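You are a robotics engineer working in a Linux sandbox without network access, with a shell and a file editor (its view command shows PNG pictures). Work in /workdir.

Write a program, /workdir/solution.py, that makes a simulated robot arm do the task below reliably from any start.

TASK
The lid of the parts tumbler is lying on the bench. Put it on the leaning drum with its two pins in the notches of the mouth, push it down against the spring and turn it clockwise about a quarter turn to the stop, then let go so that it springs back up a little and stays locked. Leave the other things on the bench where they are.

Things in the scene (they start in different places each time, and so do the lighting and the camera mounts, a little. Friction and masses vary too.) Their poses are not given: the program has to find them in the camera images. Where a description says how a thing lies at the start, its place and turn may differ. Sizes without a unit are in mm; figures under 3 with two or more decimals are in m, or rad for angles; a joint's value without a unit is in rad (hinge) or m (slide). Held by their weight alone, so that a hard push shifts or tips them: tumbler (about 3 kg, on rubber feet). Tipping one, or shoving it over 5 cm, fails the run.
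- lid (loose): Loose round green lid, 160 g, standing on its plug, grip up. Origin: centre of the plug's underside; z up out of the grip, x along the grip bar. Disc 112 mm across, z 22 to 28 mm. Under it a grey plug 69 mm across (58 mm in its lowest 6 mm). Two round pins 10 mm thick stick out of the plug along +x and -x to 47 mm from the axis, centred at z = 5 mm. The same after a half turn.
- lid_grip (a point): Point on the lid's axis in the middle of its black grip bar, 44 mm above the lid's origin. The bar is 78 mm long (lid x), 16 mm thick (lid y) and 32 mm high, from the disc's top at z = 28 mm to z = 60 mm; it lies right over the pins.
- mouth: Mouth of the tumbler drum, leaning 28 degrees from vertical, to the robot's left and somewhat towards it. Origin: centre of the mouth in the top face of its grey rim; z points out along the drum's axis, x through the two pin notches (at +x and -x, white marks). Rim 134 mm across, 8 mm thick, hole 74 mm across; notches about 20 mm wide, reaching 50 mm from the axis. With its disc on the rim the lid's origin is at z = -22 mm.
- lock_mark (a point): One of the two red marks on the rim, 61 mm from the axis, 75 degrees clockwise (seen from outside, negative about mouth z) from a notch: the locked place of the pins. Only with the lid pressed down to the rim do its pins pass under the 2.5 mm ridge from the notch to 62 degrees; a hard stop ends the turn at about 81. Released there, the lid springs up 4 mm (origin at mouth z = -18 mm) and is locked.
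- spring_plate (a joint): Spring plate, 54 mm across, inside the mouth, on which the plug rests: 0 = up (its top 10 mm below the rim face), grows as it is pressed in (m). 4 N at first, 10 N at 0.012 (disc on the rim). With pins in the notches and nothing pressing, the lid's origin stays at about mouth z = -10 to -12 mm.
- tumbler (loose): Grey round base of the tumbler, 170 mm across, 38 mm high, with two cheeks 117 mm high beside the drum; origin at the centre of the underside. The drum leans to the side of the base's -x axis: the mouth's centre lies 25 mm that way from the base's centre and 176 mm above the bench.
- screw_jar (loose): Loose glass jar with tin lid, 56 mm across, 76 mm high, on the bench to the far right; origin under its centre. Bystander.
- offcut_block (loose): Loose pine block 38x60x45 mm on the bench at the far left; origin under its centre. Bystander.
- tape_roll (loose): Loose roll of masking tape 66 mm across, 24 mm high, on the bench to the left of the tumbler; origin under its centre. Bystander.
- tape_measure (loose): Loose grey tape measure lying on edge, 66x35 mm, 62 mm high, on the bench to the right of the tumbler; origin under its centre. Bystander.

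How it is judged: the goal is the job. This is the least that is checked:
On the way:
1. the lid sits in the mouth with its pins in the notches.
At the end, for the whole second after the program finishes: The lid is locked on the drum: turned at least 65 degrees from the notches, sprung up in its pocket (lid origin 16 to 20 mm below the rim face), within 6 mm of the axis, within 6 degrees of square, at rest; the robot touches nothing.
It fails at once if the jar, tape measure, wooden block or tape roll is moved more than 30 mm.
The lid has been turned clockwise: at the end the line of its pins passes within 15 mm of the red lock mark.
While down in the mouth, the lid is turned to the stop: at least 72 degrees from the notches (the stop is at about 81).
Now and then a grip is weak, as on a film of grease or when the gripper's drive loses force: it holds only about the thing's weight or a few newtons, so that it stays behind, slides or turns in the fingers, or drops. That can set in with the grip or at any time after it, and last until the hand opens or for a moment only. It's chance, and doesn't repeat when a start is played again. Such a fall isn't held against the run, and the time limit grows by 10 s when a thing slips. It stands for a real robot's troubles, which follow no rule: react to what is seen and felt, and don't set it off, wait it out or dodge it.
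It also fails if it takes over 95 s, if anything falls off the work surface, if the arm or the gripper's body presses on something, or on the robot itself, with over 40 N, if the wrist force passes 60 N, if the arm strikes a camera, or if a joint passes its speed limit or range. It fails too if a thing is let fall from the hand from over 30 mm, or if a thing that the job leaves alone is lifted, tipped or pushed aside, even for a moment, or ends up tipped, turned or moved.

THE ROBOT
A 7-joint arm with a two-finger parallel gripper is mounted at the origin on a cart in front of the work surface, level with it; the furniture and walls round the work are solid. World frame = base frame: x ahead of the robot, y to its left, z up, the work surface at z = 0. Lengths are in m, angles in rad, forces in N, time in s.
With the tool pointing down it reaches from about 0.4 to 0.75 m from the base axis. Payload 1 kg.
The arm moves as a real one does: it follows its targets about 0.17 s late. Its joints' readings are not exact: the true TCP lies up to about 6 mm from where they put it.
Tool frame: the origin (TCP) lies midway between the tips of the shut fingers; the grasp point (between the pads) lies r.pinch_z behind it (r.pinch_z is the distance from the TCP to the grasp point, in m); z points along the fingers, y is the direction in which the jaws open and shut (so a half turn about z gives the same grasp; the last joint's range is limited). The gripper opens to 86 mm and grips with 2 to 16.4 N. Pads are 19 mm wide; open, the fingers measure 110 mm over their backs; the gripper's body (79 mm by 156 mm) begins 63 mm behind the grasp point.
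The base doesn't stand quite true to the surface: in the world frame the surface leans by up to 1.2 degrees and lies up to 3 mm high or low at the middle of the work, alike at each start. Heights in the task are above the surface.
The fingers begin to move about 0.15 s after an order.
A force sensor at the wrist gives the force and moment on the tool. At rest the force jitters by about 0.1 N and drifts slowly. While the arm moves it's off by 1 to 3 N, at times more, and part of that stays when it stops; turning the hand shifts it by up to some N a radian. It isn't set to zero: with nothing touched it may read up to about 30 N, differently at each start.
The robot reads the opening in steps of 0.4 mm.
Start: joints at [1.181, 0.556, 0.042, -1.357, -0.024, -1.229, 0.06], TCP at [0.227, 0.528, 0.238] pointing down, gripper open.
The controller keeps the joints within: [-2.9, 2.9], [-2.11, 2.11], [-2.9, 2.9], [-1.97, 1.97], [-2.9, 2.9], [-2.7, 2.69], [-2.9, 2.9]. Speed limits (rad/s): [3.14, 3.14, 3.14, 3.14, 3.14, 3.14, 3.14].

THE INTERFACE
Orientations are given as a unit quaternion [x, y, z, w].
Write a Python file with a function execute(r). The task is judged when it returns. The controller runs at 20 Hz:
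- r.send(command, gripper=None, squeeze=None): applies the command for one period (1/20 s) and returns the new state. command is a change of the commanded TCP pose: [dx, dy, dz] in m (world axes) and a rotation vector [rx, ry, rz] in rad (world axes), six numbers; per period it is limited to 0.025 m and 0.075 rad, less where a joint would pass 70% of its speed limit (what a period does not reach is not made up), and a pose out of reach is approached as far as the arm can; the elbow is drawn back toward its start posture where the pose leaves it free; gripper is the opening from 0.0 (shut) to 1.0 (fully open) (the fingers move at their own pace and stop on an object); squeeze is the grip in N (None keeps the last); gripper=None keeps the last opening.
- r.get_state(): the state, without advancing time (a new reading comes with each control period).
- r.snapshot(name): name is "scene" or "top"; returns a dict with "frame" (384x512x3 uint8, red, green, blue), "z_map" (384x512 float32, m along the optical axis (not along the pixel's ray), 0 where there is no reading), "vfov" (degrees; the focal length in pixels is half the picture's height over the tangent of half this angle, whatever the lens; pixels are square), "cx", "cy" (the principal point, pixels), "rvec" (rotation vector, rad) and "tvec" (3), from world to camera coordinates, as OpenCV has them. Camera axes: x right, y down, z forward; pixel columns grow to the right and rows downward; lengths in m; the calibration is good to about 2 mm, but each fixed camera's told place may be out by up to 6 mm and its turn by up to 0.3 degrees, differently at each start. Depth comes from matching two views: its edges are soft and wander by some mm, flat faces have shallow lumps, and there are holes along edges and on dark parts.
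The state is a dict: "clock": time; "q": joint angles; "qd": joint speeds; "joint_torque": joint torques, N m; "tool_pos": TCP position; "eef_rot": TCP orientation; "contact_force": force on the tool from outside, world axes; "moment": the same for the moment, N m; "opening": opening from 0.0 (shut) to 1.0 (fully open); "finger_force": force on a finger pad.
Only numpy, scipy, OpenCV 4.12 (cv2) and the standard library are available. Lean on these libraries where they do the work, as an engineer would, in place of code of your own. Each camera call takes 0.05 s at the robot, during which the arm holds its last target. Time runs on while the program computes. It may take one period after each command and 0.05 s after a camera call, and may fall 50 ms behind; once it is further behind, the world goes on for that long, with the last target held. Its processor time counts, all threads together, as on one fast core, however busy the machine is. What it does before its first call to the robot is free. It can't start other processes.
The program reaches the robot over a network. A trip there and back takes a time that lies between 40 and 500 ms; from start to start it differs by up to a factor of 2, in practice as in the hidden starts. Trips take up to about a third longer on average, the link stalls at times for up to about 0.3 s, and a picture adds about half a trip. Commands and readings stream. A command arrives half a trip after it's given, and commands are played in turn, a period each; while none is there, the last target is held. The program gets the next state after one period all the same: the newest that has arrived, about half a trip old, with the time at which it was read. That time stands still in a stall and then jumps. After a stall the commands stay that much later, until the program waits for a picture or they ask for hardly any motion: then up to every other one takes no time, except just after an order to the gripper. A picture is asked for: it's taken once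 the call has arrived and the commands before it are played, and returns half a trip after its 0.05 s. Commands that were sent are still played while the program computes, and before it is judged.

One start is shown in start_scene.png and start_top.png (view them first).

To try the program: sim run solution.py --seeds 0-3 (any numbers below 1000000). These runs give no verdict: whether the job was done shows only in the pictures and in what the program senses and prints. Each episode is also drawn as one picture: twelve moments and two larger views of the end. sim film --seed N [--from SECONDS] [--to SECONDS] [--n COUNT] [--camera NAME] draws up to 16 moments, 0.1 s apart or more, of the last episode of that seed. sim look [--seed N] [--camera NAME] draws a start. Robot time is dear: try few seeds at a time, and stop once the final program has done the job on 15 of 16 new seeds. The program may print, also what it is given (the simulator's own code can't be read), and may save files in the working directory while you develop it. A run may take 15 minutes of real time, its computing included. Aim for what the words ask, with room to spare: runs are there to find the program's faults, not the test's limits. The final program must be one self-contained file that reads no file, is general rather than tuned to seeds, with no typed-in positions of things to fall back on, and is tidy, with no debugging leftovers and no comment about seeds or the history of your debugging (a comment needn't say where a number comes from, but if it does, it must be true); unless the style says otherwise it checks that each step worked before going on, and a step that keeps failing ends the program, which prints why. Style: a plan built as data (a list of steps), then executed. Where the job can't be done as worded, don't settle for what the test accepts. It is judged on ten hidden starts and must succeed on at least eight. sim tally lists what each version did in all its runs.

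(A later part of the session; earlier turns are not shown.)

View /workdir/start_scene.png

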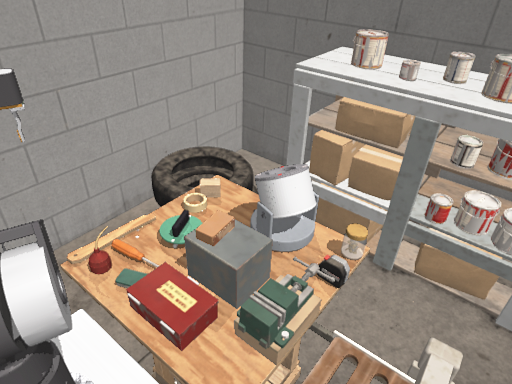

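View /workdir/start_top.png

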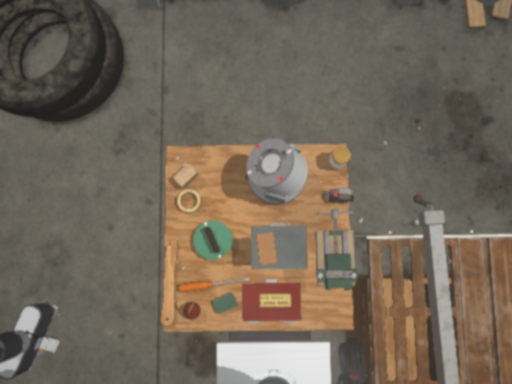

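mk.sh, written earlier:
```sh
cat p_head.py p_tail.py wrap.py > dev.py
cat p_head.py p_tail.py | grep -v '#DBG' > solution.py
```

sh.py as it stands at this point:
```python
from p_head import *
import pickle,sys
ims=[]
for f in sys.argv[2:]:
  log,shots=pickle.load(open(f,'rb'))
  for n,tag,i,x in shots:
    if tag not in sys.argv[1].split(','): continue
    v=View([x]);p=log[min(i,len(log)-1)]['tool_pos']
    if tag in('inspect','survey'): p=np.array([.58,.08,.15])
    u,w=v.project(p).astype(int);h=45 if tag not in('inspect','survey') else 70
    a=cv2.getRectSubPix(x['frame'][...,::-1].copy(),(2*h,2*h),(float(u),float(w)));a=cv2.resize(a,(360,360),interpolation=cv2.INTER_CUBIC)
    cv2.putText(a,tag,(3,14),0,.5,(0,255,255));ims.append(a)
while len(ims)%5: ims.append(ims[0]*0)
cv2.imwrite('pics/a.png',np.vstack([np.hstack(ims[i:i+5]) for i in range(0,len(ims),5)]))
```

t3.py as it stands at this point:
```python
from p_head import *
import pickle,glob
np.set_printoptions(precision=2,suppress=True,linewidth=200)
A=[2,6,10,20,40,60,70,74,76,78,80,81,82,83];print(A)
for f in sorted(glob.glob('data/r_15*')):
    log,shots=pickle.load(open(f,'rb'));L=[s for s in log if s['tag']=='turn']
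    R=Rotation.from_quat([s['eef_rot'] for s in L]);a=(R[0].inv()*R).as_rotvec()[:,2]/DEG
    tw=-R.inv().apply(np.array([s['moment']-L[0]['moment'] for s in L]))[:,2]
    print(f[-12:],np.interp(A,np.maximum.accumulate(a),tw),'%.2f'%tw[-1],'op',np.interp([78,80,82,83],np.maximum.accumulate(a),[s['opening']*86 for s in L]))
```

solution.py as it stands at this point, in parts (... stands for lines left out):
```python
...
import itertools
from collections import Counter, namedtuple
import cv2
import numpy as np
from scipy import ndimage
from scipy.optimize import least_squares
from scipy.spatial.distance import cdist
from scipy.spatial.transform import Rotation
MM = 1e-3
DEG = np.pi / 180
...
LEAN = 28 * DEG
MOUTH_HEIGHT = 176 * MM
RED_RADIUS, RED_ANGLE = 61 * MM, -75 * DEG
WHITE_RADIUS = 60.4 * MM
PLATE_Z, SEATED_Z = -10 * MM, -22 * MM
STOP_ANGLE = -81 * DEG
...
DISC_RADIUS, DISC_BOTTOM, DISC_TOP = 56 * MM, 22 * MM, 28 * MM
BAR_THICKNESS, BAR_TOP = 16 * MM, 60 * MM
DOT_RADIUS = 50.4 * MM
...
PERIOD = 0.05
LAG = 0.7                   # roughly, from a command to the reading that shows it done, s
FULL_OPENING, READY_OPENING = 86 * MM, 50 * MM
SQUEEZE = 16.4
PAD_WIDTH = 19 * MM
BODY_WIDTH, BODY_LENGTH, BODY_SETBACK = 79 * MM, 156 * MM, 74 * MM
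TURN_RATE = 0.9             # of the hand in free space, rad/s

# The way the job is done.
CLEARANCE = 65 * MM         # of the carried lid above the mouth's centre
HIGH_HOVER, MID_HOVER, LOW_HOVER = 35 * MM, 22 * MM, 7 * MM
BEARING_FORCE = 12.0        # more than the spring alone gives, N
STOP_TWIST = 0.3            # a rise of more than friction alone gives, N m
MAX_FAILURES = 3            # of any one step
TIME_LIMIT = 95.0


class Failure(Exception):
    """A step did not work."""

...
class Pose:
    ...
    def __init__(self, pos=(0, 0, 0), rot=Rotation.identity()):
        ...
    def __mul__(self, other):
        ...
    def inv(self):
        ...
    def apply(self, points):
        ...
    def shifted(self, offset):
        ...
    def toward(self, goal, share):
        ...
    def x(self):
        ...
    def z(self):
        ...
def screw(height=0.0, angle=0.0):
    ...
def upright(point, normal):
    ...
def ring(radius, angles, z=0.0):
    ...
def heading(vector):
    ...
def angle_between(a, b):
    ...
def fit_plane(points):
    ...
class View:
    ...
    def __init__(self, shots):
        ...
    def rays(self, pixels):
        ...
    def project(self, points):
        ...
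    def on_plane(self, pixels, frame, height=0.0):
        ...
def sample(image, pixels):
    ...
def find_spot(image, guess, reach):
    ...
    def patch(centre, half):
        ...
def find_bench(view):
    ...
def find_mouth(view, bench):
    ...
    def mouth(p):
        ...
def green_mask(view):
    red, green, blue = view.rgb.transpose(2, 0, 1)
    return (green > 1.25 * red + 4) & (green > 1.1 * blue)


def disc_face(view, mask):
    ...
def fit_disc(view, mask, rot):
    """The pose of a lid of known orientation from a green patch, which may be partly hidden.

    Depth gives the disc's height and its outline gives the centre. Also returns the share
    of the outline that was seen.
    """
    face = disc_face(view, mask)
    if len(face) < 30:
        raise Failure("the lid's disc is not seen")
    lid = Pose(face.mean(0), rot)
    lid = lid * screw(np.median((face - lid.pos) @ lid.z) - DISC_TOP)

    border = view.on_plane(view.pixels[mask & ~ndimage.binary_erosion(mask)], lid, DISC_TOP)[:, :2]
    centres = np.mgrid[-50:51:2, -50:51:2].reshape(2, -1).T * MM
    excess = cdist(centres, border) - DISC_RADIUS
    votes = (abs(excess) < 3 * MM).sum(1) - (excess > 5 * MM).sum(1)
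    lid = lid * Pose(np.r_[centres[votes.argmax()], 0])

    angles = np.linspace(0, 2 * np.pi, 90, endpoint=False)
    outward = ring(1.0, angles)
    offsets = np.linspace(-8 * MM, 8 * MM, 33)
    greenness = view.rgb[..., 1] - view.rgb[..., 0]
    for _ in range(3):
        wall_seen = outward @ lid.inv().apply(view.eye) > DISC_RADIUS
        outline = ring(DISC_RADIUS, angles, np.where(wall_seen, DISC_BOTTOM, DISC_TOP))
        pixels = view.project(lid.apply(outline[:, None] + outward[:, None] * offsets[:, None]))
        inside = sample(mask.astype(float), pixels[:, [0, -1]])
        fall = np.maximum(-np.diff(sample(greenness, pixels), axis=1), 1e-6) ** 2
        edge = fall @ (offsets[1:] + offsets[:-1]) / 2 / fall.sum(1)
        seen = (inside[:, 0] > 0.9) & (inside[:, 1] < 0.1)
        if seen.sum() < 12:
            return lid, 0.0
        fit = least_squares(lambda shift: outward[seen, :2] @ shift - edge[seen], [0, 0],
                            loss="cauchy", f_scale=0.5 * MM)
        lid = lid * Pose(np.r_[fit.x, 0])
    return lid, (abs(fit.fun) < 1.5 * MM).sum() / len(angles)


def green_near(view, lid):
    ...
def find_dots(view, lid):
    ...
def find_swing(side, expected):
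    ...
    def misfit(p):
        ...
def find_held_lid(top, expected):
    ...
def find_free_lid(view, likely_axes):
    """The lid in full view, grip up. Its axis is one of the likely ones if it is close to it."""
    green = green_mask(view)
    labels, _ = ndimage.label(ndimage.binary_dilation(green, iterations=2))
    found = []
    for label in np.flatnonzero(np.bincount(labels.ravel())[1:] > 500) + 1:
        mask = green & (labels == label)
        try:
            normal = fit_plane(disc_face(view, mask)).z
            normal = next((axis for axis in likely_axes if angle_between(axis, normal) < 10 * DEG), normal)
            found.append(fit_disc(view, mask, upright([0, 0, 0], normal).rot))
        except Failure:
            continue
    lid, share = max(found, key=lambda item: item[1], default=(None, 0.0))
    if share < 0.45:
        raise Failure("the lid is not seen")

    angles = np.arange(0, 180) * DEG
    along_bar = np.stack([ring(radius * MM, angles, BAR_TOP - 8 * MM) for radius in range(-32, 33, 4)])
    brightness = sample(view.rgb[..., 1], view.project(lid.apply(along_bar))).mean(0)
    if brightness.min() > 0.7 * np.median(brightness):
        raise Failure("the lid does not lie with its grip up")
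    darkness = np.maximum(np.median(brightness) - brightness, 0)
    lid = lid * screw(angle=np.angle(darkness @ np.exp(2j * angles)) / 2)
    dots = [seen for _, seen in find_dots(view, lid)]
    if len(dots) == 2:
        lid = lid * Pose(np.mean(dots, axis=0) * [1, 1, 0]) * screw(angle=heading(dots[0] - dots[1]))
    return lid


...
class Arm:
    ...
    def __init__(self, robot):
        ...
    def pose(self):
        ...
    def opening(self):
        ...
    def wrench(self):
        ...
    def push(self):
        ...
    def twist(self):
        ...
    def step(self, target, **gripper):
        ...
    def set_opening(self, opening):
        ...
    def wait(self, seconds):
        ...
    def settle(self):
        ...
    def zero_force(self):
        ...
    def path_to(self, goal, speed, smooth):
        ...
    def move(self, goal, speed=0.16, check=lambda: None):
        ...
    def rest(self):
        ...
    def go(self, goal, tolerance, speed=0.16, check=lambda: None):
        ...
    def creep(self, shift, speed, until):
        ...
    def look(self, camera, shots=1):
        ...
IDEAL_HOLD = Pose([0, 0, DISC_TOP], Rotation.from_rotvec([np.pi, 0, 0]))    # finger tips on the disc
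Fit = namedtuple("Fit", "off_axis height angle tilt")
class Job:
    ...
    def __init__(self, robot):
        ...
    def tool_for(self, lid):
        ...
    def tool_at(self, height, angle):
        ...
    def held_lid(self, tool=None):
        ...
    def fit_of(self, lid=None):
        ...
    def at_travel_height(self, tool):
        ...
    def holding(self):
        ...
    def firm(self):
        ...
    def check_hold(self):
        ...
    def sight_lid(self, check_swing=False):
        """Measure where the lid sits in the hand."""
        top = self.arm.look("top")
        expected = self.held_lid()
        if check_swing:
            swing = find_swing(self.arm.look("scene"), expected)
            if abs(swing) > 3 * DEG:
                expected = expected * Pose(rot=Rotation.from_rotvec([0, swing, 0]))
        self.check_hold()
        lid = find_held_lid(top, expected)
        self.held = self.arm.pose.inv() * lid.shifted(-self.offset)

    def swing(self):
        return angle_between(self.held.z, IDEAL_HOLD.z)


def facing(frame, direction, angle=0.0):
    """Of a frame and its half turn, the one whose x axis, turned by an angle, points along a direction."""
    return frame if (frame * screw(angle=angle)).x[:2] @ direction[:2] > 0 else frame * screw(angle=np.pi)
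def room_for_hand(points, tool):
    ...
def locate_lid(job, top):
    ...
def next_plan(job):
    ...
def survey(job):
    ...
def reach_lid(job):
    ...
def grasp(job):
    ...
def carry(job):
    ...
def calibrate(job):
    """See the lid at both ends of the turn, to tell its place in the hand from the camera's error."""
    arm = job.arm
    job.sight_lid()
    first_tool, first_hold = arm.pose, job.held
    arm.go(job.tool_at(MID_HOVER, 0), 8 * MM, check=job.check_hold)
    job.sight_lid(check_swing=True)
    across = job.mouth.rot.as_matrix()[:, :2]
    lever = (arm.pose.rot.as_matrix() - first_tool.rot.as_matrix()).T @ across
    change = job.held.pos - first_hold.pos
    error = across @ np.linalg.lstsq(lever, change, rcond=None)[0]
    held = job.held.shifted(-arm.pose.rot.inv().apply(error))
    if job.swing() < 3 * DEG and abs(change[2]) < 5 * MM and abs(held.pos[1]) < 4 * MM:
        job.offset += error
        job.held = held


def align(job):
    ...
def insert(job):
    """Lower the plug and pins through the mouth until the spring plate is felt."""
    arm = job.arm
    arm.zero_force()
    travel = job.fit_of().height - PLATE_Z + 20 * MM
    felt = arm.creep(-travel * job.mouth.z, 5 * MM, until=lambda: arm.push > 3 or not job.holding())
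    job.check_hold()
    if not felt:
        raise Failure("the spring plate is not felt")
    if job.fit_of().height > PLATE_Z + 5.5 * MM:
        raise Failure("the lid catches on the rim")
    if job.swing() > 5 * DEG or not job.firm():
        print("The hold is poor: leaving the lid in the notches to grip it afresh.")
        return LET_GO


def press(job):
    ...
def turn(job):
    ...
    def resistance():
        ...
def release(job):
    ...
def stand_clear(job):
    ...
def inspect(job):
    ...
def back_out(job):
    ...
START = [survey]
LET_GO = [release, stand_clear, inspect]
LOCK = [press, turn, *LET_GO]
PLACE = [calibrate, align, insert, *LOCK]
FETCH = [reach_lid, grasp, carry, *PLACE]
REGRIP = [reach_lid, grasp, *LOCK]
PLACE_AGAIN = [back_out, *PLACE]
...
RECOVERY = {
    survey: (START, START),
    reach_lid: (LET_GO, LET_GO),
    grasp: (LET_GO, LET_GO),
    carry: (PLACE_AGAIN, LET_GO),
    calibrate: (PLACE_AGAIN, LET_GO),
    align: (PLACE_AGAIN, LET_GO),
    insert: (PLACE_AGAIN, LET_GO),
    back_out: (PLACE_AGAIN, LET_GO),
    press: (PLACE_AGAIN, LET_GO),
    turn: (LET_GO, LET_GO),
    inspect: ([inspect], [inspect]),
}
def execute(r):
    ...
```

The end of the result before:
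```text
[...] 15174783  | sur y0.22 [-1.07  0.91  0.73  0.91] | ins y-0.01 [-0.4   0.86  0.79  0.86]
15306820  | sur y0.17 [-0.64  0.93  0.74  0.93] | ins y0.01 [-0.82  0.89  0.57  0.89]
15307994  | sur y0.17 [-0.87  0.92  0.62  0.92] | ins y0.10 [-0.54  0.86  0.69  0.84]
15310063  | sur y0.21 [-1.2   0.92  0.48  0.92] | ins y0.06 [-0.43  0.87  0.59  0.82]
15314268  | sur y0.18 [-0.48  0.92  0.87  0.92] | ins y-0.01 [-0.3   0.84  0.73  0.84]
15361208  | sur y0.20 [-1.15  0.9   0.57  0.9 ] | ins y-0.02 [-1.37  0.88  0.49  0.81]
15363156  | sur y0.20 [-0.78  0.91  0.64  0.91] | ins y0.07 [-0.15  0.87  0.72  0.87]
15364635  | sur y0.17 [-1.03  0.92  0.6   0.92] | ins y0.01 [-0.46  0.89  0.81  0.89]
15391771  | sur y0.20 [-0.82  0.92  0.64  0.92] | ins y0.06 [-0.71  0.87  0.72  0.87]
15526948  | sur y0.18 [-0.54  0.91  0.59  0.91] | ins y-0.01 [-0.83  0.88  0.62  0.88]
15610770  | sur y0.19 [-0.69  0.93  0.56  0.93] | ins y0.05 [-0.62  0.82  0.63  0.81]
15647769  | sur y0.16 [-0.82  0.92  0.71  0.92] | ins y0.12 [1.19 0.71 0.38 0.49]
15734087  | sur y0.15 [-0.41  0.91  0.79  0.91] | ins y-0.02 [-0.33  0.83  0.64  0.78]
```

```bash
cd /workdir; python3 - <<'E'
def rep(a,b):
    global s
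    assert a in s,a
    s=s.replace(a,b)
s=open('p_head.py').read()
rep("(abs(fit.fun) < 1.5 * MM)","(abs(fit.fun) < 3 * MM)")
rep("angle_between(axis, normal) < 10 * DEG","angle_between(axis, normal) < 12 * DEG")
rep("MAX_FAILURES =","MIN_SWING = 4 * DEG         # of the lid in the fingers; less is taken for noise\nMAX_FAILURES =")
open('p_head.py','w').write(s)
s=open('p_tail.py').read()
rep("if abs(swing) > 3 * DEG","if abs(swing) > MIN_SWING")
rep('''    def swing(self):
        return angle_between(self.held.z, IDEAL_HOLD.z)''','''    def swung(self):
        return angle_between(self.held.z, IDEAL_HOLD.z) > MIN_SWING''')
rep("job.swing() < 3 * DEG","not job.swung()")
rep("job.swing() > 5 * DEG","job.swung()")
open('p_tail.py','w').write(s)
E
sh mk.sh; sim run solution.py --seeds 200-207 | grep -v drawn
```

```text
seed 200: ran (55.74 s)
  peaks (forces smoothed over 0.04 s; joint_speed as a share of its limit): {'wrist_N': 17.2, 'joint_speed': 0.37}
  printed:
    The lid is locked: 80 degrees from the notches, 15 mm below the rim, 3 mm off the axis.
seed 201: ran (56.14 s)
  peaks (forces smoothed over 0.04 s; joint_speed as a share of its limit): {'wrist_N': 23.14, 'joint_speed': 0.38}
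  printed:
    The lid is locked: 80 degrees from the notches, 18 mm below the rim, 3 mm off the axis.
seed 202: ran (50.44 s)
  peaks (forces smoothed over 0.04 s; joint_speed as a share of its limit): {'wrist_N': 22.68, 'joint_speed': 0.37}
  printed:
    The lid is locked: 79 degrees from the notches, 18 mm below the rim, 1 mm off the axis.
seed 203: ran (54.03 s)
  peaks (forces smoothed over 0.04 s; joint_speed as a share of its limit): {'wrist_N': 15.47, 'joint_speed': 0.37}
  printed:
    The lid is locked: 80 degrees from the notches, 17 mm below the rim, 1 mm off the axis.
seed 204: ran (50.28 s)
  peaks (forces smoothed over 0.04 s; joint_speed as a share of its limit): {'wrist_N': 14.53, 'joint_speed': 0.38}
  printed:
    The lid is locked: 79 degrees from the notches, 18 mm below the rim, 2 mm off the axis.
seed 205: ran (54.58 s)
  peaks (forces smoothed over 0.04 s; joint_speed as a share of its limit): {'wrist_N': 16.18, 'joint_speed': 0.44}
  printed:
    The lid is locked: 78 degrees from the notches, 17 mm below the rim, 2 mm off the axis.
seed 206: ran (53.19 s)
  peaks (forces smoothed over 0.04 s; joint_speed as a share of its limit): {'wrist_N': 17.2, 'joint_speed': 0.38}
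  printed:
    The lid is locked: 78 degrees from the notches, 17 mm below the rim, 1 mm off the axis.
seed 207: ran (52.68 s)
  peaks (forces smoothed over 0.04 s; joint_speed as a share of its limit): {'wrist_N': 24.31, 'joint_speed': 0.37}
  printed:
    The lid is locked: 79 degrees from the notches, 17 mm below the rim, 3 mm off the axis.
8 run
```

```bash
cd /workdir; sim run solution.py --seeds 208-215 | grep -v drawn; python3 -c "
import cv2,numpy as np,glob
a=[]
for s in range(200,216):
    x=cv2.imread(glob.glob('pics/film_*_%d.png'%s)[0]);t=x[815:1065,175:425];c=x[825:950,850:1000]
    a.append(np.hstack([t,cv2.resize(c,(250,250))]));cv2.putText(a[-1],str(s),(3,16),0,.6,(0,255,255),2)
cv2.imwrite('pics/a.png',np.vstack([np.hstack(a[i:i+4]) for i in range(0,16,4)]))"; sim tally
```

View /workdir/pics/a.png

```text
seed 208: ran (51.88 s)
  peaks (forces smoothed over 0.04 s; joint_speed as a share of its limit): {'wrist_N': 19.89, 'joint_speed': 0.4}
  printed:
    The lid is locked: 79 degrees from the notches, 16 mm below the rim, 0 mm off the axis.
seed 209: ran (54.44 s)
  peaks (forces smoothed over 0.04 s; joint_speed as a share of its limit): {'wrist_N': 17.6, 'joint_speed': 0.37}
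  printed:
    The lid is locked: 78 degrees from the notches, 17 mm below the rim, 2 mm off the axis.
seed 210: ran (52.06 s)
  peaks (forces smoothed over 0.04 s; joint_speed as a share of its limit): {'wrist_N': 20.64, 'joint_speed': 0.38}
  printed:
    The lid is locked: 78 degrees from the notches, 17 mm below the rim, 2 mm off the axis.
seed 211: ran (56.27 s)
  peaks (forces smoothed over 0.04 s; joint_speed as a share of its limit): {'wrist_N': 22.77, 'joint_speed': 0.37}
  printed:
    Step turn failed: the stop is not felt.
    The lid is locked: 80 degrees from the notches, 18 mm below the rim, 2 mm off the axis.
seed 212: ran (52.14 s)
  peaks (forces smoothed over 0.04 s; joint_speed as a share of its limit): {'wrist_N': 22.81, 'joint_speed': 0.37}
  printed:
    Step inspect failed: the lid does not lie with its grip up.
    Step inspect failed: the lid does not lie with its grip up.
    Step inspect failed: the lid does not lie with its grip up.
    It keeps failing: giving up.
seed 213: ran (54.47 s)
  peaks (forces smoothed over 0.04 s; joint_speed as a share of its limit): {'wrist_N': 15.99, 'joint_speed': 0.39}
  printed:
    The lid is locked: 79 degrees from the notches, 17 mm below the rim, 1 mm off the axis.
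seed 214: ran (48.98 s)
  peaks (forces smoothed over 0.04 s; joint_speed as a share of its limit): {'wrist_N': 24.49, 'joint_speed': 0.37}
  printed:
    The lid is locked: 79 degrees from the notches, 18 mm below the rim, 1 mm off the axis.
seed 215: ran (77.51 s)
  peaks (forces smoothed over 0.04 s; joint_speed as a share of its limit): {'wrist_N': 23.04, 'joint_speed': 0.38}
  printed:
    Step grasp failed: the grip on the bar is not firm.
    The lid is locked: 81 degrees from the notches, 18 mm below the rim, 2 mm off the axis.
8 run
version 1, grab.py: 4 runs, on seeds 0-3; peak wrist force 0 N, highest fall 0 mm, largest shift of a thing to be left alone 0 mm
version 2, exp.py: 2 runs, on seeds 0-1; peak wrist force 21 N, highest fall 0 mm, largest shift of a thing to be left alone 0 mm
version 3, dev.py: 2 runs, on seeds 0-1; peak wrist force 24 N, highest fall 0 mm, largest shift of a thing to be left alone 0 mm
version 4, dev.py: 4 runs, on seeds 2-5; peak wrist force 24 N, highest fall 0 mm, largest shift of a thing to be left alone 0 mm
version 5, dev.py: 8 runs, on seeds 6-13; peak wrist force 23 N, highest fall 0 mm, largest shift of a thing to be left alone 0 mm
version 6, f.py: 1 runs, on seeds 14; peak wrist force 26 N, highest fall 0 mm, largest shift of a thing to be left alone 0 mm
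version 7, f.py: 1 runs, on seeds 15; peak wrist force 15 N, highest fall 0 mm, largest shift of a thing to be left alone 0 mm
version 8, f.py: 1 runs, on seeds 16; peak wrist force 18 N, highest fall 126 mm, largest shift of a thing to be left alone 0 mm
version 9, f.py: 1 runs, on seeds 17; peak wrist force 16 N, highest fall 58 mm, largest shift of a thing to be left alone 0 mm
version 10, solution.py: 8 runs, on seeds 100-107; peak wrist force 24 N, highest fall 0 mm, largest shift of a thing to be left alone 0 mm
version 11, solution.py as it stands: 16 runs, on seeds 200-215; peak wrist force 24 N, highest fall 0 mm, largest shift of a thing to be left alone 0 mm
```

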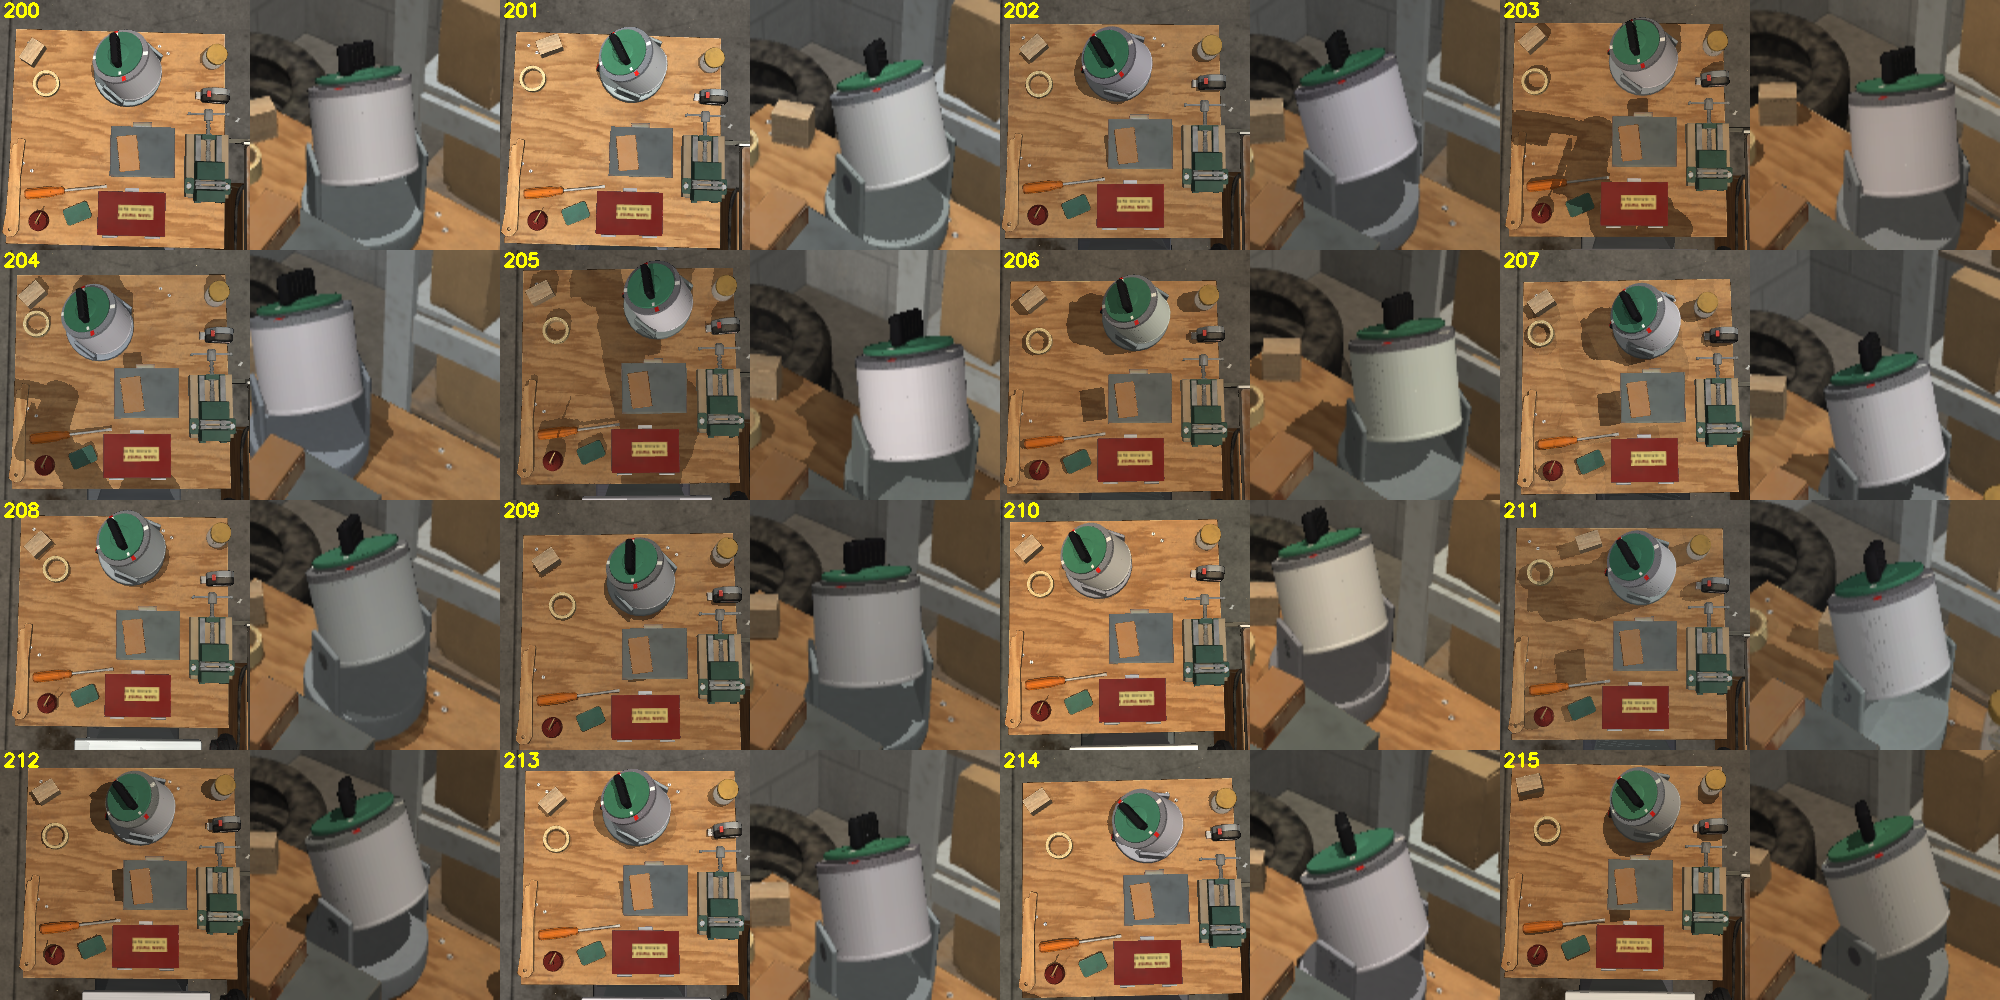

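```bash
cd /workdir; sim run dev.py --seeds 211-212 | grep -E 'seed|turn|Step|log|lid'; cat > t7.py <<'E'
from solution import *
import pickle,glob,os
ims=[]
for f in sorted(glob.glob('data/r_1*'),key=os.path.getmtime):
    log,shots=pickle.load(open(f,'rb'));v=View([shots[0][3]]);B=find_bench(v);M=find_mouth(v,B);o=''
    for n,tag,i,x in (shots[0],shots[-1]):
            w=View([x]);g=green_mask(w);labels,_=ndimage.label(ndimage.binary_dilation(g,iterations=2))
            for l in np.flatnonzero(np.bincount(labels.ravel())[1:]>500)+1:
                m=g&(labels==l)
                try: L,sh=fit_disc(w,m,(B if tag=='survey' else M).rot)
                except Failure: continue
                angles=np.arange(180)*DEG;ab=np.stack([ring(r*MM,angles,BAR_TOP-8*MM) for r in range(-32,33,4)]);px=w.project(L.apply(ab))
                b=sample(w.rgb[...,1],px).mean(0);gm=sample(g*1.,px).mean(0)
                o+=' | %s %.2f ratio %.2f (%.0f) green %.2f %.2f'%(tag[:3],sh,b.min()/np.median(b),np.median(b),gm.min(),gm.max())
    u=w.project(M.pos);ims.append(cv2.resize(cv2.getRectSubPix(x['frame'][...,::-1].copy(),(70,70),tuple(u)),(420,420),interpolation=0))
    print(f[-12:-4],o)
cv2.imwrite('pics/a.png',np.hstack(ims[-3:]))
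E
python3 t7.py; sed -i "s/sorted(glob.glob('data\/r_15\*'))/sorted(glob.glob('data\/r_*'))[-6:]/" t3.py; python3 t3.py
```

View /workdir/pics/a.png

```text
seed 211: ran (55.83 s)
      lid [466.92 173.88  -4.17] [ 258.4  -106.84 -102.4    28.  ] offset [ 0.93 -0.15 -1.71] lean 67
    2.5 reach_lid
    38.4 turn
      turn -84.21042434554816 -82.39262314770131 0.576828435559198 16.602805704933367 [ 0.17  3.22 22.93]
      lid [610.3    1.02 153.74] [  1.82 -15.63 -79.8    0.  ] offset [-3.07  1.97 -9.63] lean 67
    The lid is locked: 80 degrees from the notches, 16 mm below the rim, 2 mm off the axis.
    log data/r_16435719.pkl
seed 212: ran (52.14 s)
      lid [433.76 193.73   2.5 ] [ 273.53 -102.62  -96.96   28.  ] offset [2.5  1.1  0.17] lean 75
    1.5 reach_lid
    33.7 turn
      turn -83.94908981078147 -82.13128861293461 0.7370884548375584 16.602805704933367 [-1.78  4.05 24.1 ]
    Step inspect failed: the lid does not lie with its grip up.
    Step inspect failed: the lid does not lie with its grip up.
    Step inspect failed: the lid does not lie with its grip up.
    log data/r_16424906.pkl
seed 211 drawn, picture: /workdir/pics/film_50_211.png
seed 212 drawn, picture: /workdir/pics/film_50_212.png
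14834071  | sur 0.92 ratio 0.42 (119) green 0.00 0.82 | ins 0.86 ratio 0.47 (88) green 0.00 0.78
14835618  | sur 0.91 ratio 0.50 (111) green 0.00 0.80 | ins 0.73 ratio 0.47 (97) green 0.00 0.77
15140108  | sur 0.93 ratio 0.47 (139) green 0.00 0.83 | ins 0.79 ratio 0.44 (110) green 0.00 0.73
15151533  | sur 0.90 ratio 0.59 (133) green 0.00 0.83 | ins 0.90 ratio 0.46 (100) green 0.00 0.76
15152492  | sur 0.93 ratio 0.44 (148) green 0.00 0.88 | ins 0.78 ratio 0.44 (101) green 0.00 0.76
15174783  | sur 0.91 ratio 0.54 (114) green 0.00 0.80 | ins 0.86 ratio 0.50 (89) green 0.00 0.73
15306820  | sur 0.93 ratio 0.49 (129) green 0.00 0.83 | ins 0.89 ratio 0.44 (98) green 0.00 0.76
15307994  | sur 0.92 ratio 0.52 (135) green 0.00 0.82 | ins 0.84 ratio 0.45 (103) green 0.00 0.76
15310063  | sur 0.92 ratio 0.54 (110) green 0.00 0.82 | ins 0.82 ratio 0.50 (80) green 0.00 0.73
15314268  | sur 0.92 ratio 0.54 (129) green 0.00 0.77 | ins 0.84 ratio 0.58 (101) green 0.00 0.67
15361208  | sur 0.90 ratio 0.54 (130) green 0.00 0.80 | ins 0.81 ratio 0.55 (94) green 0.00 0.67
15363156  | sur 0.91 ratio 0.47 (132) green 0.00 0.82 | ins 0.87 ratio 0.44 (91) green 0.00 0.72
15364635  | sur 0.92 ratio 0.54 (91) green 0.00 0.82 | ins 0.89 ratio 0.52 (97) green 0.00 0.72
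15391771  | sur 0.92 ratio 0.56 (134) green 0.00 0.80 | ins 0.87 ratio 0.57 (104) green 0.00 0.72
15526948  | sur 0.91 ratio 0.50 (118) green 0.00 0.80 | ins 0.88 ratio 0.51 (91) green 0.00 0.72
15610770  | sur 0.93 ratio 0.61 (157) green 0.00 0.77 | ins 0.81 ratio 0.59 (110) green 0.00 0.64
15647769  | sur 0.92 ratio 0.48 (131) green 0.00 0.83 | ins 0.49 ratio 0.98 (200) green 0.00 0.12
15734087  | sur 0.91 ratio 0.59 (106) green 0.00 0.74 | ins 0.78 ratio 0.59 (87) green 0.00 0.68
16424906  | sur 0.89 ratio 0.61 (106) green 0.00 0.71 | ins 0.80 ratio 0.70 (81) green 0.00 0.48
16435719  | sur 0.91 ratio 0.52 (100) green 0.00 0.82 | ins 0.90 ratio 0.51 (90) green 0.00 0.74
[2, 6, 10, 20, 40, 60, 70, 74, 76, 78, 80, 81, 82, 83]
15526948.pkl [ 0.11  0.12  0.12  0.09  0.02 -0.03 -0.05 -0.06 -0.06  0.06  0.1   0.11  0.08  0.07] 0.10 op [16.24 16.47 16.6  16.96]
15610770.pkl [ 0.08  0.07  0.05  0.   -0.04 -0.11 -0.14 -0.14 -0.17 -0.09  0.2   0.29  0.32  0.28] 0.28 op [15.88 16.16 16.6  16.6 ]
Traceback (most recent call last):
  File "/workdir/t3.py", line 7, in <module>
    R=Rotation.from_quat([s['eef_rot'] for s in L]);a=(R[0].inv()*R).as_rotvec()[:,2]/DEG
  File "scipy/spatial/transform/_rotation.pyx", line 1012, in scipy.spatial.transform._rotation.Rotation.from_quat
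  File "scipy/spatial/transform/_rotation.pyx", line 850, in scipy.spatial.transform._rotation.Rotation.__init__
ValueError: Expected `quat` to have shape (4,) or (N, 4), got (0,).
```

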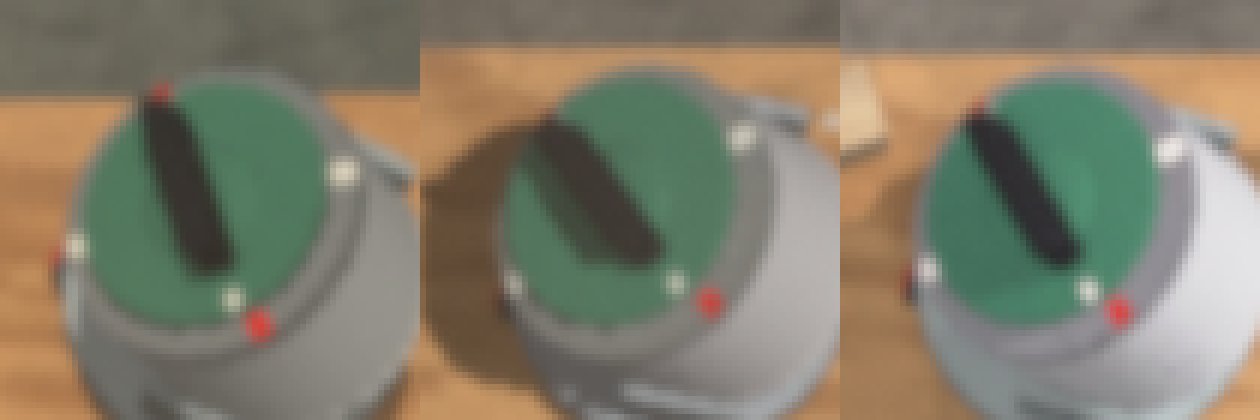

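```bash
cd /workdir; cp solution.py old_s.py; sed -i 's/green > 1.25 \* red + 4) & (green > 1.1 \* blue)/green > 1.15 * red + 3) \& (green > 1.08 * blue)/; s/brightness.min() > 0.7 \*/brightness.min() > 0.85 */' p_head.py; sh mk.sh; diff old_s.py solution.py; cat > t8.py <<'E'
import solution as N, old_s as O, pickle,glob,numpy as np
from solution import *
np.set_printoptions(precision=2,suppress=True,linewidth=220)
for f in sorted(glob.glob('data/r_1*')):
    log,shots=pickle.load(open(f,'rb'));v=View([shots[0][3]]);B=find_bench(v);M=find_mouth(v,B);fr=[];he=[];sw=[];s2=[]
    for n,tag,i,x in shots:
        w=View([x])
        if n=='top' and tag in('survey','inspect'):
            o=[]
            for m in(O,N):
                try: o.append(m.find_free_lid(w,[B.z,M.z]))
                except m.Failure: o.append(None)
            fr.append('%.1f/%.1f'%(np.linalg.norm(o[0].pos-o[1].pos)*1e3,angle_between(o[0].x,o[1].x)/DEG) if all(o) else str([bool(k) for k in o]));L=o[1]
        elif tag=='survey': s2=[m.fit_disc(w,m.green_near(w,L),L.rot) for m in(O,N)];s2='%.2f %.2f d%.1f'%(s2[0][1],s2[1][1],np.linalg.norm(s2[0][0].pos-s2[1][0].pos)*1e3)
        else:
            s=log[i];E=Pose(s['tool_pos'],Rotation.from_quat(s['eef_rot']))*IDEAL_HOLD
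            try:
              if n=='top': he.append([m.fit_disc(w,m.green_near(w,E),E.rot)[1] for m in(O,N)]+[np.linalg.norm(O.find_held_lid(w,E).pos-N.find_held_lid(w,E).pos)*1e3*(tag!='press')])
              else: sw+=[m.find_swing(w,E)/DEG for m in(O,N)]
            except (O.Failure,Failure): sw.append(99)
    he=np.array(he or [[0,0,0]]);print(f[-12:-4],fr,s2,'held',he[:,:2].min(0),'%.1f'%he[:,2].max(),'swing',np.array(sw))
E
python3 t8.py
```

```text
216c216
<     return (green > 1.25 * red + 4) & (green > 1.1 * blue)
---
>     return (green > 1.15 * red + 3) & (green > 1.08 * blue)
332c332
<     if brightness.min() > 0.7 * np.median(brightness):
---
>     if brightness.min() > 0.85 * np.median(brightness):
14834071 ['0.0/0.0', '0.0/0.0', '0.1/0.0'] 0.48 0.49 d3.7 held [0.53 0.54] 0.1 swing [-0.87 -1.53  0.55  0.77 -0.87  0.59]
14835618 ['0.1/0.0', '0.0/0.0', '0.2/0.0'] 0.64 0.68 d4.6 held [0.49 0.5 ] 0.1 swing [ 0.83  0.83 -0.49 -0.76 -1.36 -0.66]
15140108 ['0.1/0.0', '0.1/0.0', '0.1/0.0'] 0.38 0.40 d0.1 held [0.52 0.52] 0.2 swing [-0.35 -0.36]
15151533 ['0.1/0.0', '0.0/0.0', '0.4/0.0'] 0.50 0.50 d0.0 held [0.48 0.49] 0.1 swing [-0.74 -0.28]
15152492 ['0.0/0.0', '0.0/0.0', '3.2/0.7'] 0.44 0.46 d0.1 held [0.53 0.58] 0.2 swing [-0.57 -0.57]
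15174783 ['0.0/0.0', '0.1/0.0', '0.1/0.0', '0.1/0.0'] 0.62 0.60 d3.6 held [0.49 0.51] 0.1 swing [-1.67 -0.32]
15306820 ['0.0/0.0', '0.1/0.0', '0.0/0.0'] 0.57 0.57 d0.0 held [0.48 0.48] 0.1 swing [-0.33  0.67]
15307994 ['0.0/0.0', '0.0/0.0', '0.0/0.0'] 0.38 0.42 d0.2 held [0.49 0.5 ] 0.3 swing [-1.93 -1.18]
15310063 ['0.0/0.0', '0.1/0.0', '0.1/0.0'] 0.63 0.64 d0.2 held [0.49 0.52] 0.2 swing [ 0.28 -0.56]
15314268 ['0.0/0.0', '0.0/0.0', '0.0/0.0'] 0.56 0.48 d5.0 held [0.5  0.51] 0.3 swing [-0.3   0.34]
15361208 ['0.1/0.0', '0.0/0.0', '1.7/0.2'] 0.61 0.61 d0.0 held [0.51 0.52] 0.1 swing [-1.89  0.04]
15363156 ['0.1/0.0', '0.0/0.0', '0.0/0.0'] 0.54 0.58 d4.6 held [0.52 0.53] 0.1 swing [-0.77  0.11]
15364635 ['0.0/0.0', '0.2/0.0', '0.2/0.1'] 0.52 0.52 d0.0 held [0.49 0.51] 0.1 swing [-1.78 -2.11]
15391771 ['0.1/0.0', '0.0/0.0', '0.2/0.0', '0.1/0.0'] 0.64 0.62 d5.0 held [0.53 0.57] 0.1 swing [-0.01 -0.37]
15526948 ['0.2/0.0', '0.1/0.0', '0.3/0.0'] 0.56 0.56 d0.1 held [0.44 0.47] 0.2 swing [-1.49 -1.09]
15610770 ['0.0/0.0', '0.0/0.0', '0.1/0.0', '2.0/0.6'] 0.56 0.57 d0.1 held [0.57 0.59] 0.0 swing [-0.51 -1.36]
15647769 ['0.0/0.0', '0.0/0.0', '[False, False]', '[False, False]', '[False, False]'] 0.58 0.58 d0.1 held [0 0] 0.0 swing []
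15734087 ['0.1/0.0', '0.0/0.0', '2.8/0.3', '0.1/0.0'] 0.46 0.46 d0.1 held [0.41 0.49] 0.5 swing [99.   -1.54 -2.02 -2.8  -2.93]
16424906 ['0.0/0.0', '0.0/0.0', '[False, True]', '[False, True]', '[False, True]'] 0.58 0.59 d0.1 held [0.44 0.46] 0.1 swing [-1.64 -1.66]
16435719 ['0.0/0.0', '0.0/0.0', '0.1/0.0'] 0.49 0.52 d0.2 held [0.46 0.47] 0.2 swing [-0.56 -1.  ]
```

```bash
cd /workdir; (sim run solution.py --seeds 300-307; sim run solution.py --seeds 308-315) | grep -Ev 'drawn|printed:'; python3 -c "
import cv2,numpy as np,glob
a=[]
for s in range(300,316):
    x=cv2.imread(glob.glob('pics/film_*_%d.png'%s)[0]);t=x[815:1065,175:425];c=x[825:950,850:1000]
    a.append(np.hstack([t,cv2.resize(c,(250,250))]));cv2.putText(a[-1],str(s),(3,16),0,.6,(0,255,255),2)
cv2.imwrite('pics/a.png',np.vstack([np.hstack(a[i:i+4]) for i in range(0,16,4)]))"; sim tally | tail -1; grep -nE 'DBG|seed|open\(|pickle' solution.py
```

View /workdir/pics/a.png

```text
seed 300: ran (52.13 s)
  peaks (forces smoothed over 0.04 s; joint_speed as a share of its limit): {'wrist_N': 15.44, 'joint_speed': 0.38}
    The lid is locked: 79 degrees from the notches, 16 mm below the rim, 0 mm off the axis.
seed 301: ran (74.04 s)
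  peaks (forces smoothed over 0.04 s; joint_speed as a share of its limit): {'wrist_N': 25.42, 'joint_speed': 0.37}
    Step carry failed: the lid has slipped out of the fingers.
    The lid is locked: 81 degrees from the notches, 18 mm below the rim, 2 mm off the axis.
seed 302: ran (50.58 s, 0.05 s of it while the program computed)
  peaks (forces smoothed over 0.04 s; joint_speed as a share of its limit): {'wrist_N': 23.53, 'joint_speed': 0.38}
    The lid is locked: 80 degrees from the notches, 16 mm below the rim, 1 mm off the axis.
seed 303: ran (54.63 s)
  peaks (forces smoothed over 0.04 s; joint_speed as a share of its limit): {'wrist_N': 16.94, 'joint_speed': 0.38}
    The lid is locked: 80 degrees from the notches, 18 mm below the rim, 3 mm off the axis.
seed 304: ran (54.78 s)
  peaks (forces smoothed over 0.04 s; joint_speed as a share of its limit): {'wrist_N': 23.28, 'joint_speed': 0.38}
    The lid is locked: 79 degrees from the notches, 18 mm below the rim, 4 mm off the axis.
seed 305: ran (56.04 s)
  peaks (forces smoothed over 0.04 s; joint_speed as a share of its limit): {'wrist_N': 20.82, 'joint_speed': 0.36}
    The lid is locked: 79 degrees from the notches, 17 mm below the rim, 3 mm off the axis.
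seed 306: ran (56.68 s)
  peaks (forces smoothed over 0.04 s; joint_speed as a share of its limit): {'wrist_N': 26.24, 'joint_speed': 0.4}
    The lid is locked: 79 degrees from the notches, 18 mm below the rim, 2 mm off the axis.
seed 307: ran (75.79 s)
  peaks (forces smoothed over 0.04 s; joint_speed as a share of its limit): {'wrist_N': 24.88, 'joint_speed': 0.37}
    Step grasp failed: the grip on the bar is not firm.
    The lid is locked: 80 degrees from the notches, 19 mm below the rim, 2 mm off the axis.
8 run
seed 308: ran (53.52 s, 0.05 s of it while the program computed)
  peaks (forces smoothed over 0.04 s; joint_speed as a share of its limit): {'wrist_N': 17.43, 'joint_speed': 0.38}
    The lid is locked: 79 degrees from the notches, 18 mm below the rim, 1 mm off the axis.
seed 309: ran (56.58 s)
  peaks (forces smoothed over 0.04 s; joint_speed as a share of its limit): {'wrist_N': 23.02, 'joint_speed': 0.38}
    The lid is locked: 79 degrees from the notches, 19 mm below the rim, 4 mm off the axis.
seed 310: ran (53.13 s)
  peaks (forces smoothed over 0.04 s; joint_speed as a share of its limit): {'wrist_N': 22.82, 'joint_speed': 0.37}
    The lid is locked: 79 degrees from the notches, 16 mm below the rim, 3 mm off the axis.
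seed 311: ran (54.28 s)
  peaks (forces smoothed over 0.04 s; joint_speed as a share of its limit): {'wrist_N': 21.68, 'joint_speed': 0.42}
    The lid is locked: 80 degrees from the notches, 19 mm below the rim, 2 mm off the axis.
seed 312: ran (55.22 s)
  peaks (forces smoothed over 0.04 s; joint_speed as a share of its limit): {'wrist_N': 14.86, 'joint_speed': 0.38}
    The lid is locked: 78 degrees from the notches, 18 mm below the rim, 2 mm off the axis.
seed 313: ran (53.11 s)
  peaks (forces smoothed over 0.04 s; joint_speed as a share of its limit): {'wrist_N': 13.99, 'joint_speed': 0.38}
    The lid is locked: 79 degrees from the notches, 17 mm below the rim, 2 mm off the axis.
seed 314: ran (54.53 s)
  peaks (forces smoothed over 0.04 s; joint_speed as a share of its limit): {'wrist_N': 15.95, 'joint_speed': 0.38}
    The lid is locked: 79 degrees from the notches, 17 mm below the rim, 2 mm off the axis.
seed 315: ran (53.99 s)
  peaks (forces smoothed over 0.04 s; joint_speed as a share of its limit): {'wrist_N': 23.89, 'joint_speed': 0.37}
    The lid is locked: 78 degrees from the notches, 17 mm below the rim, 2 mm off the axis.
8 run
version 13, solution.py as it stands: 16 runs, on seeds 300-315; peak wrist force 26 N, highest fall 0 mm, largest shift of a thing to be left alone 0 mm
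```

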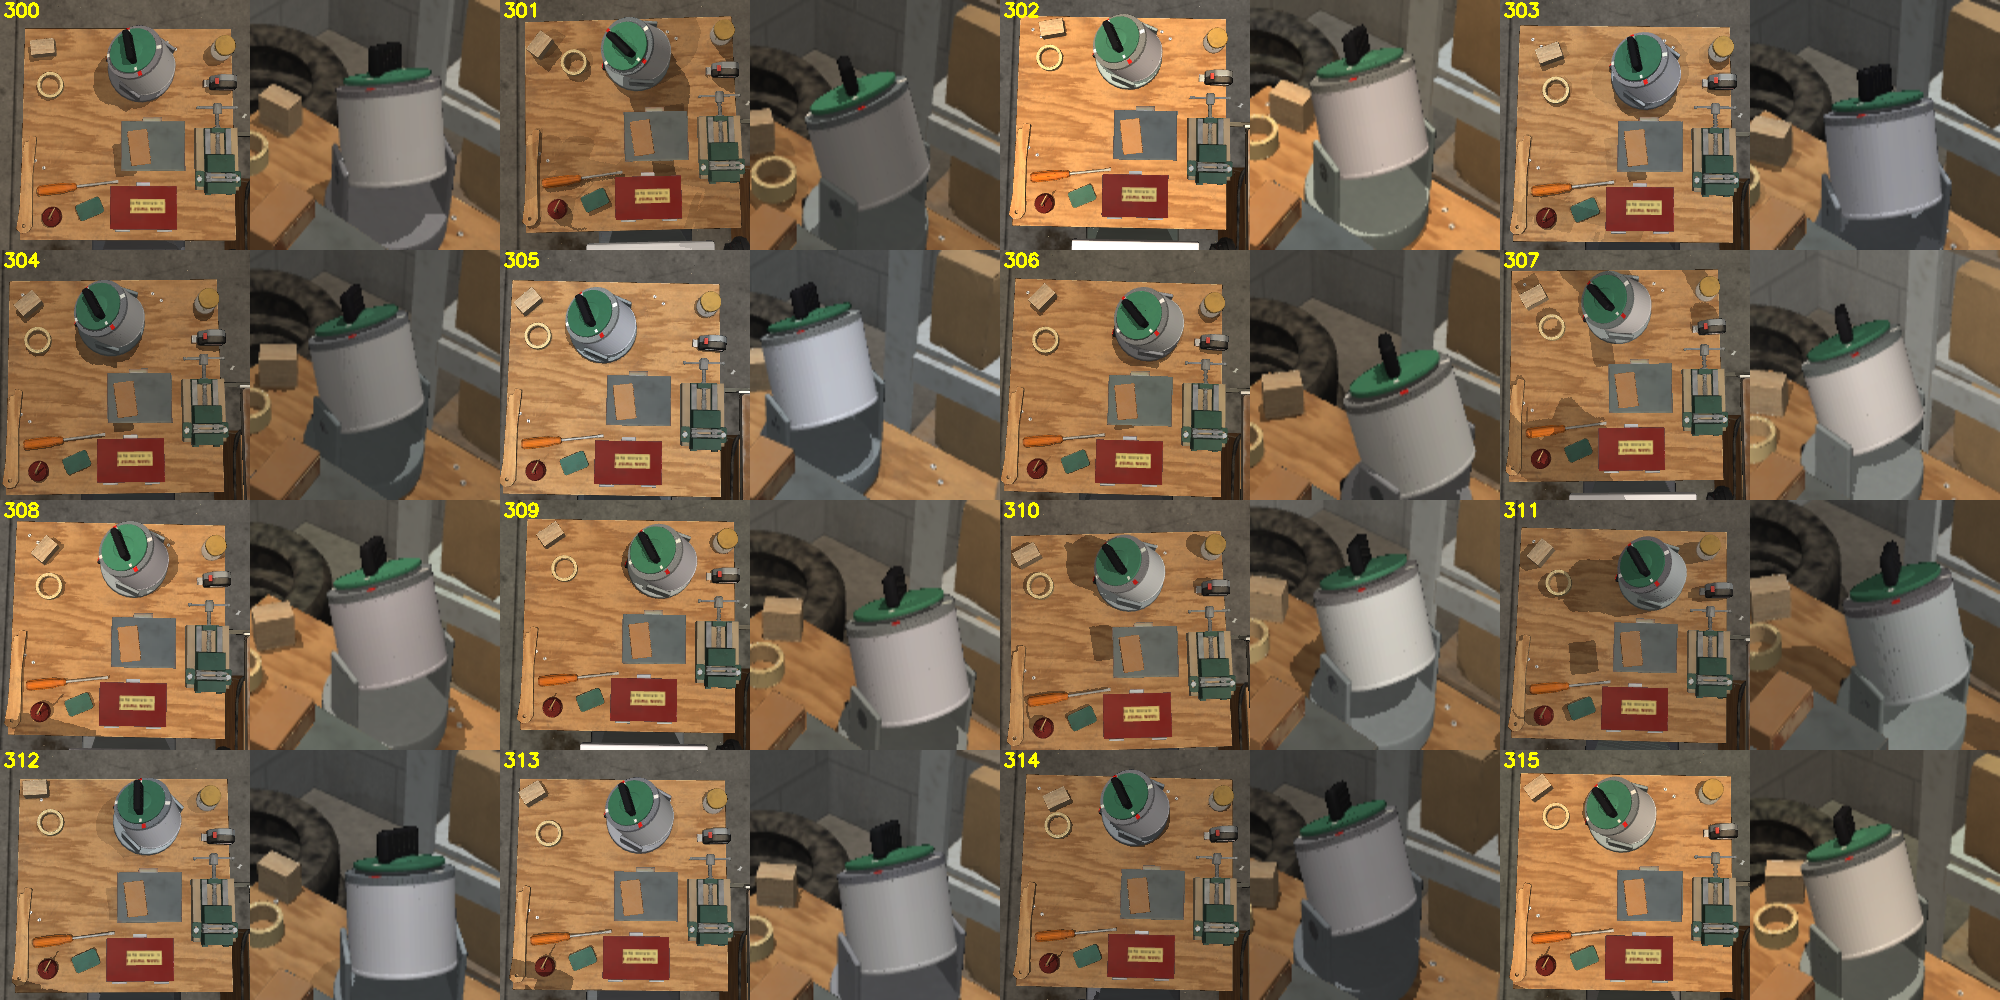

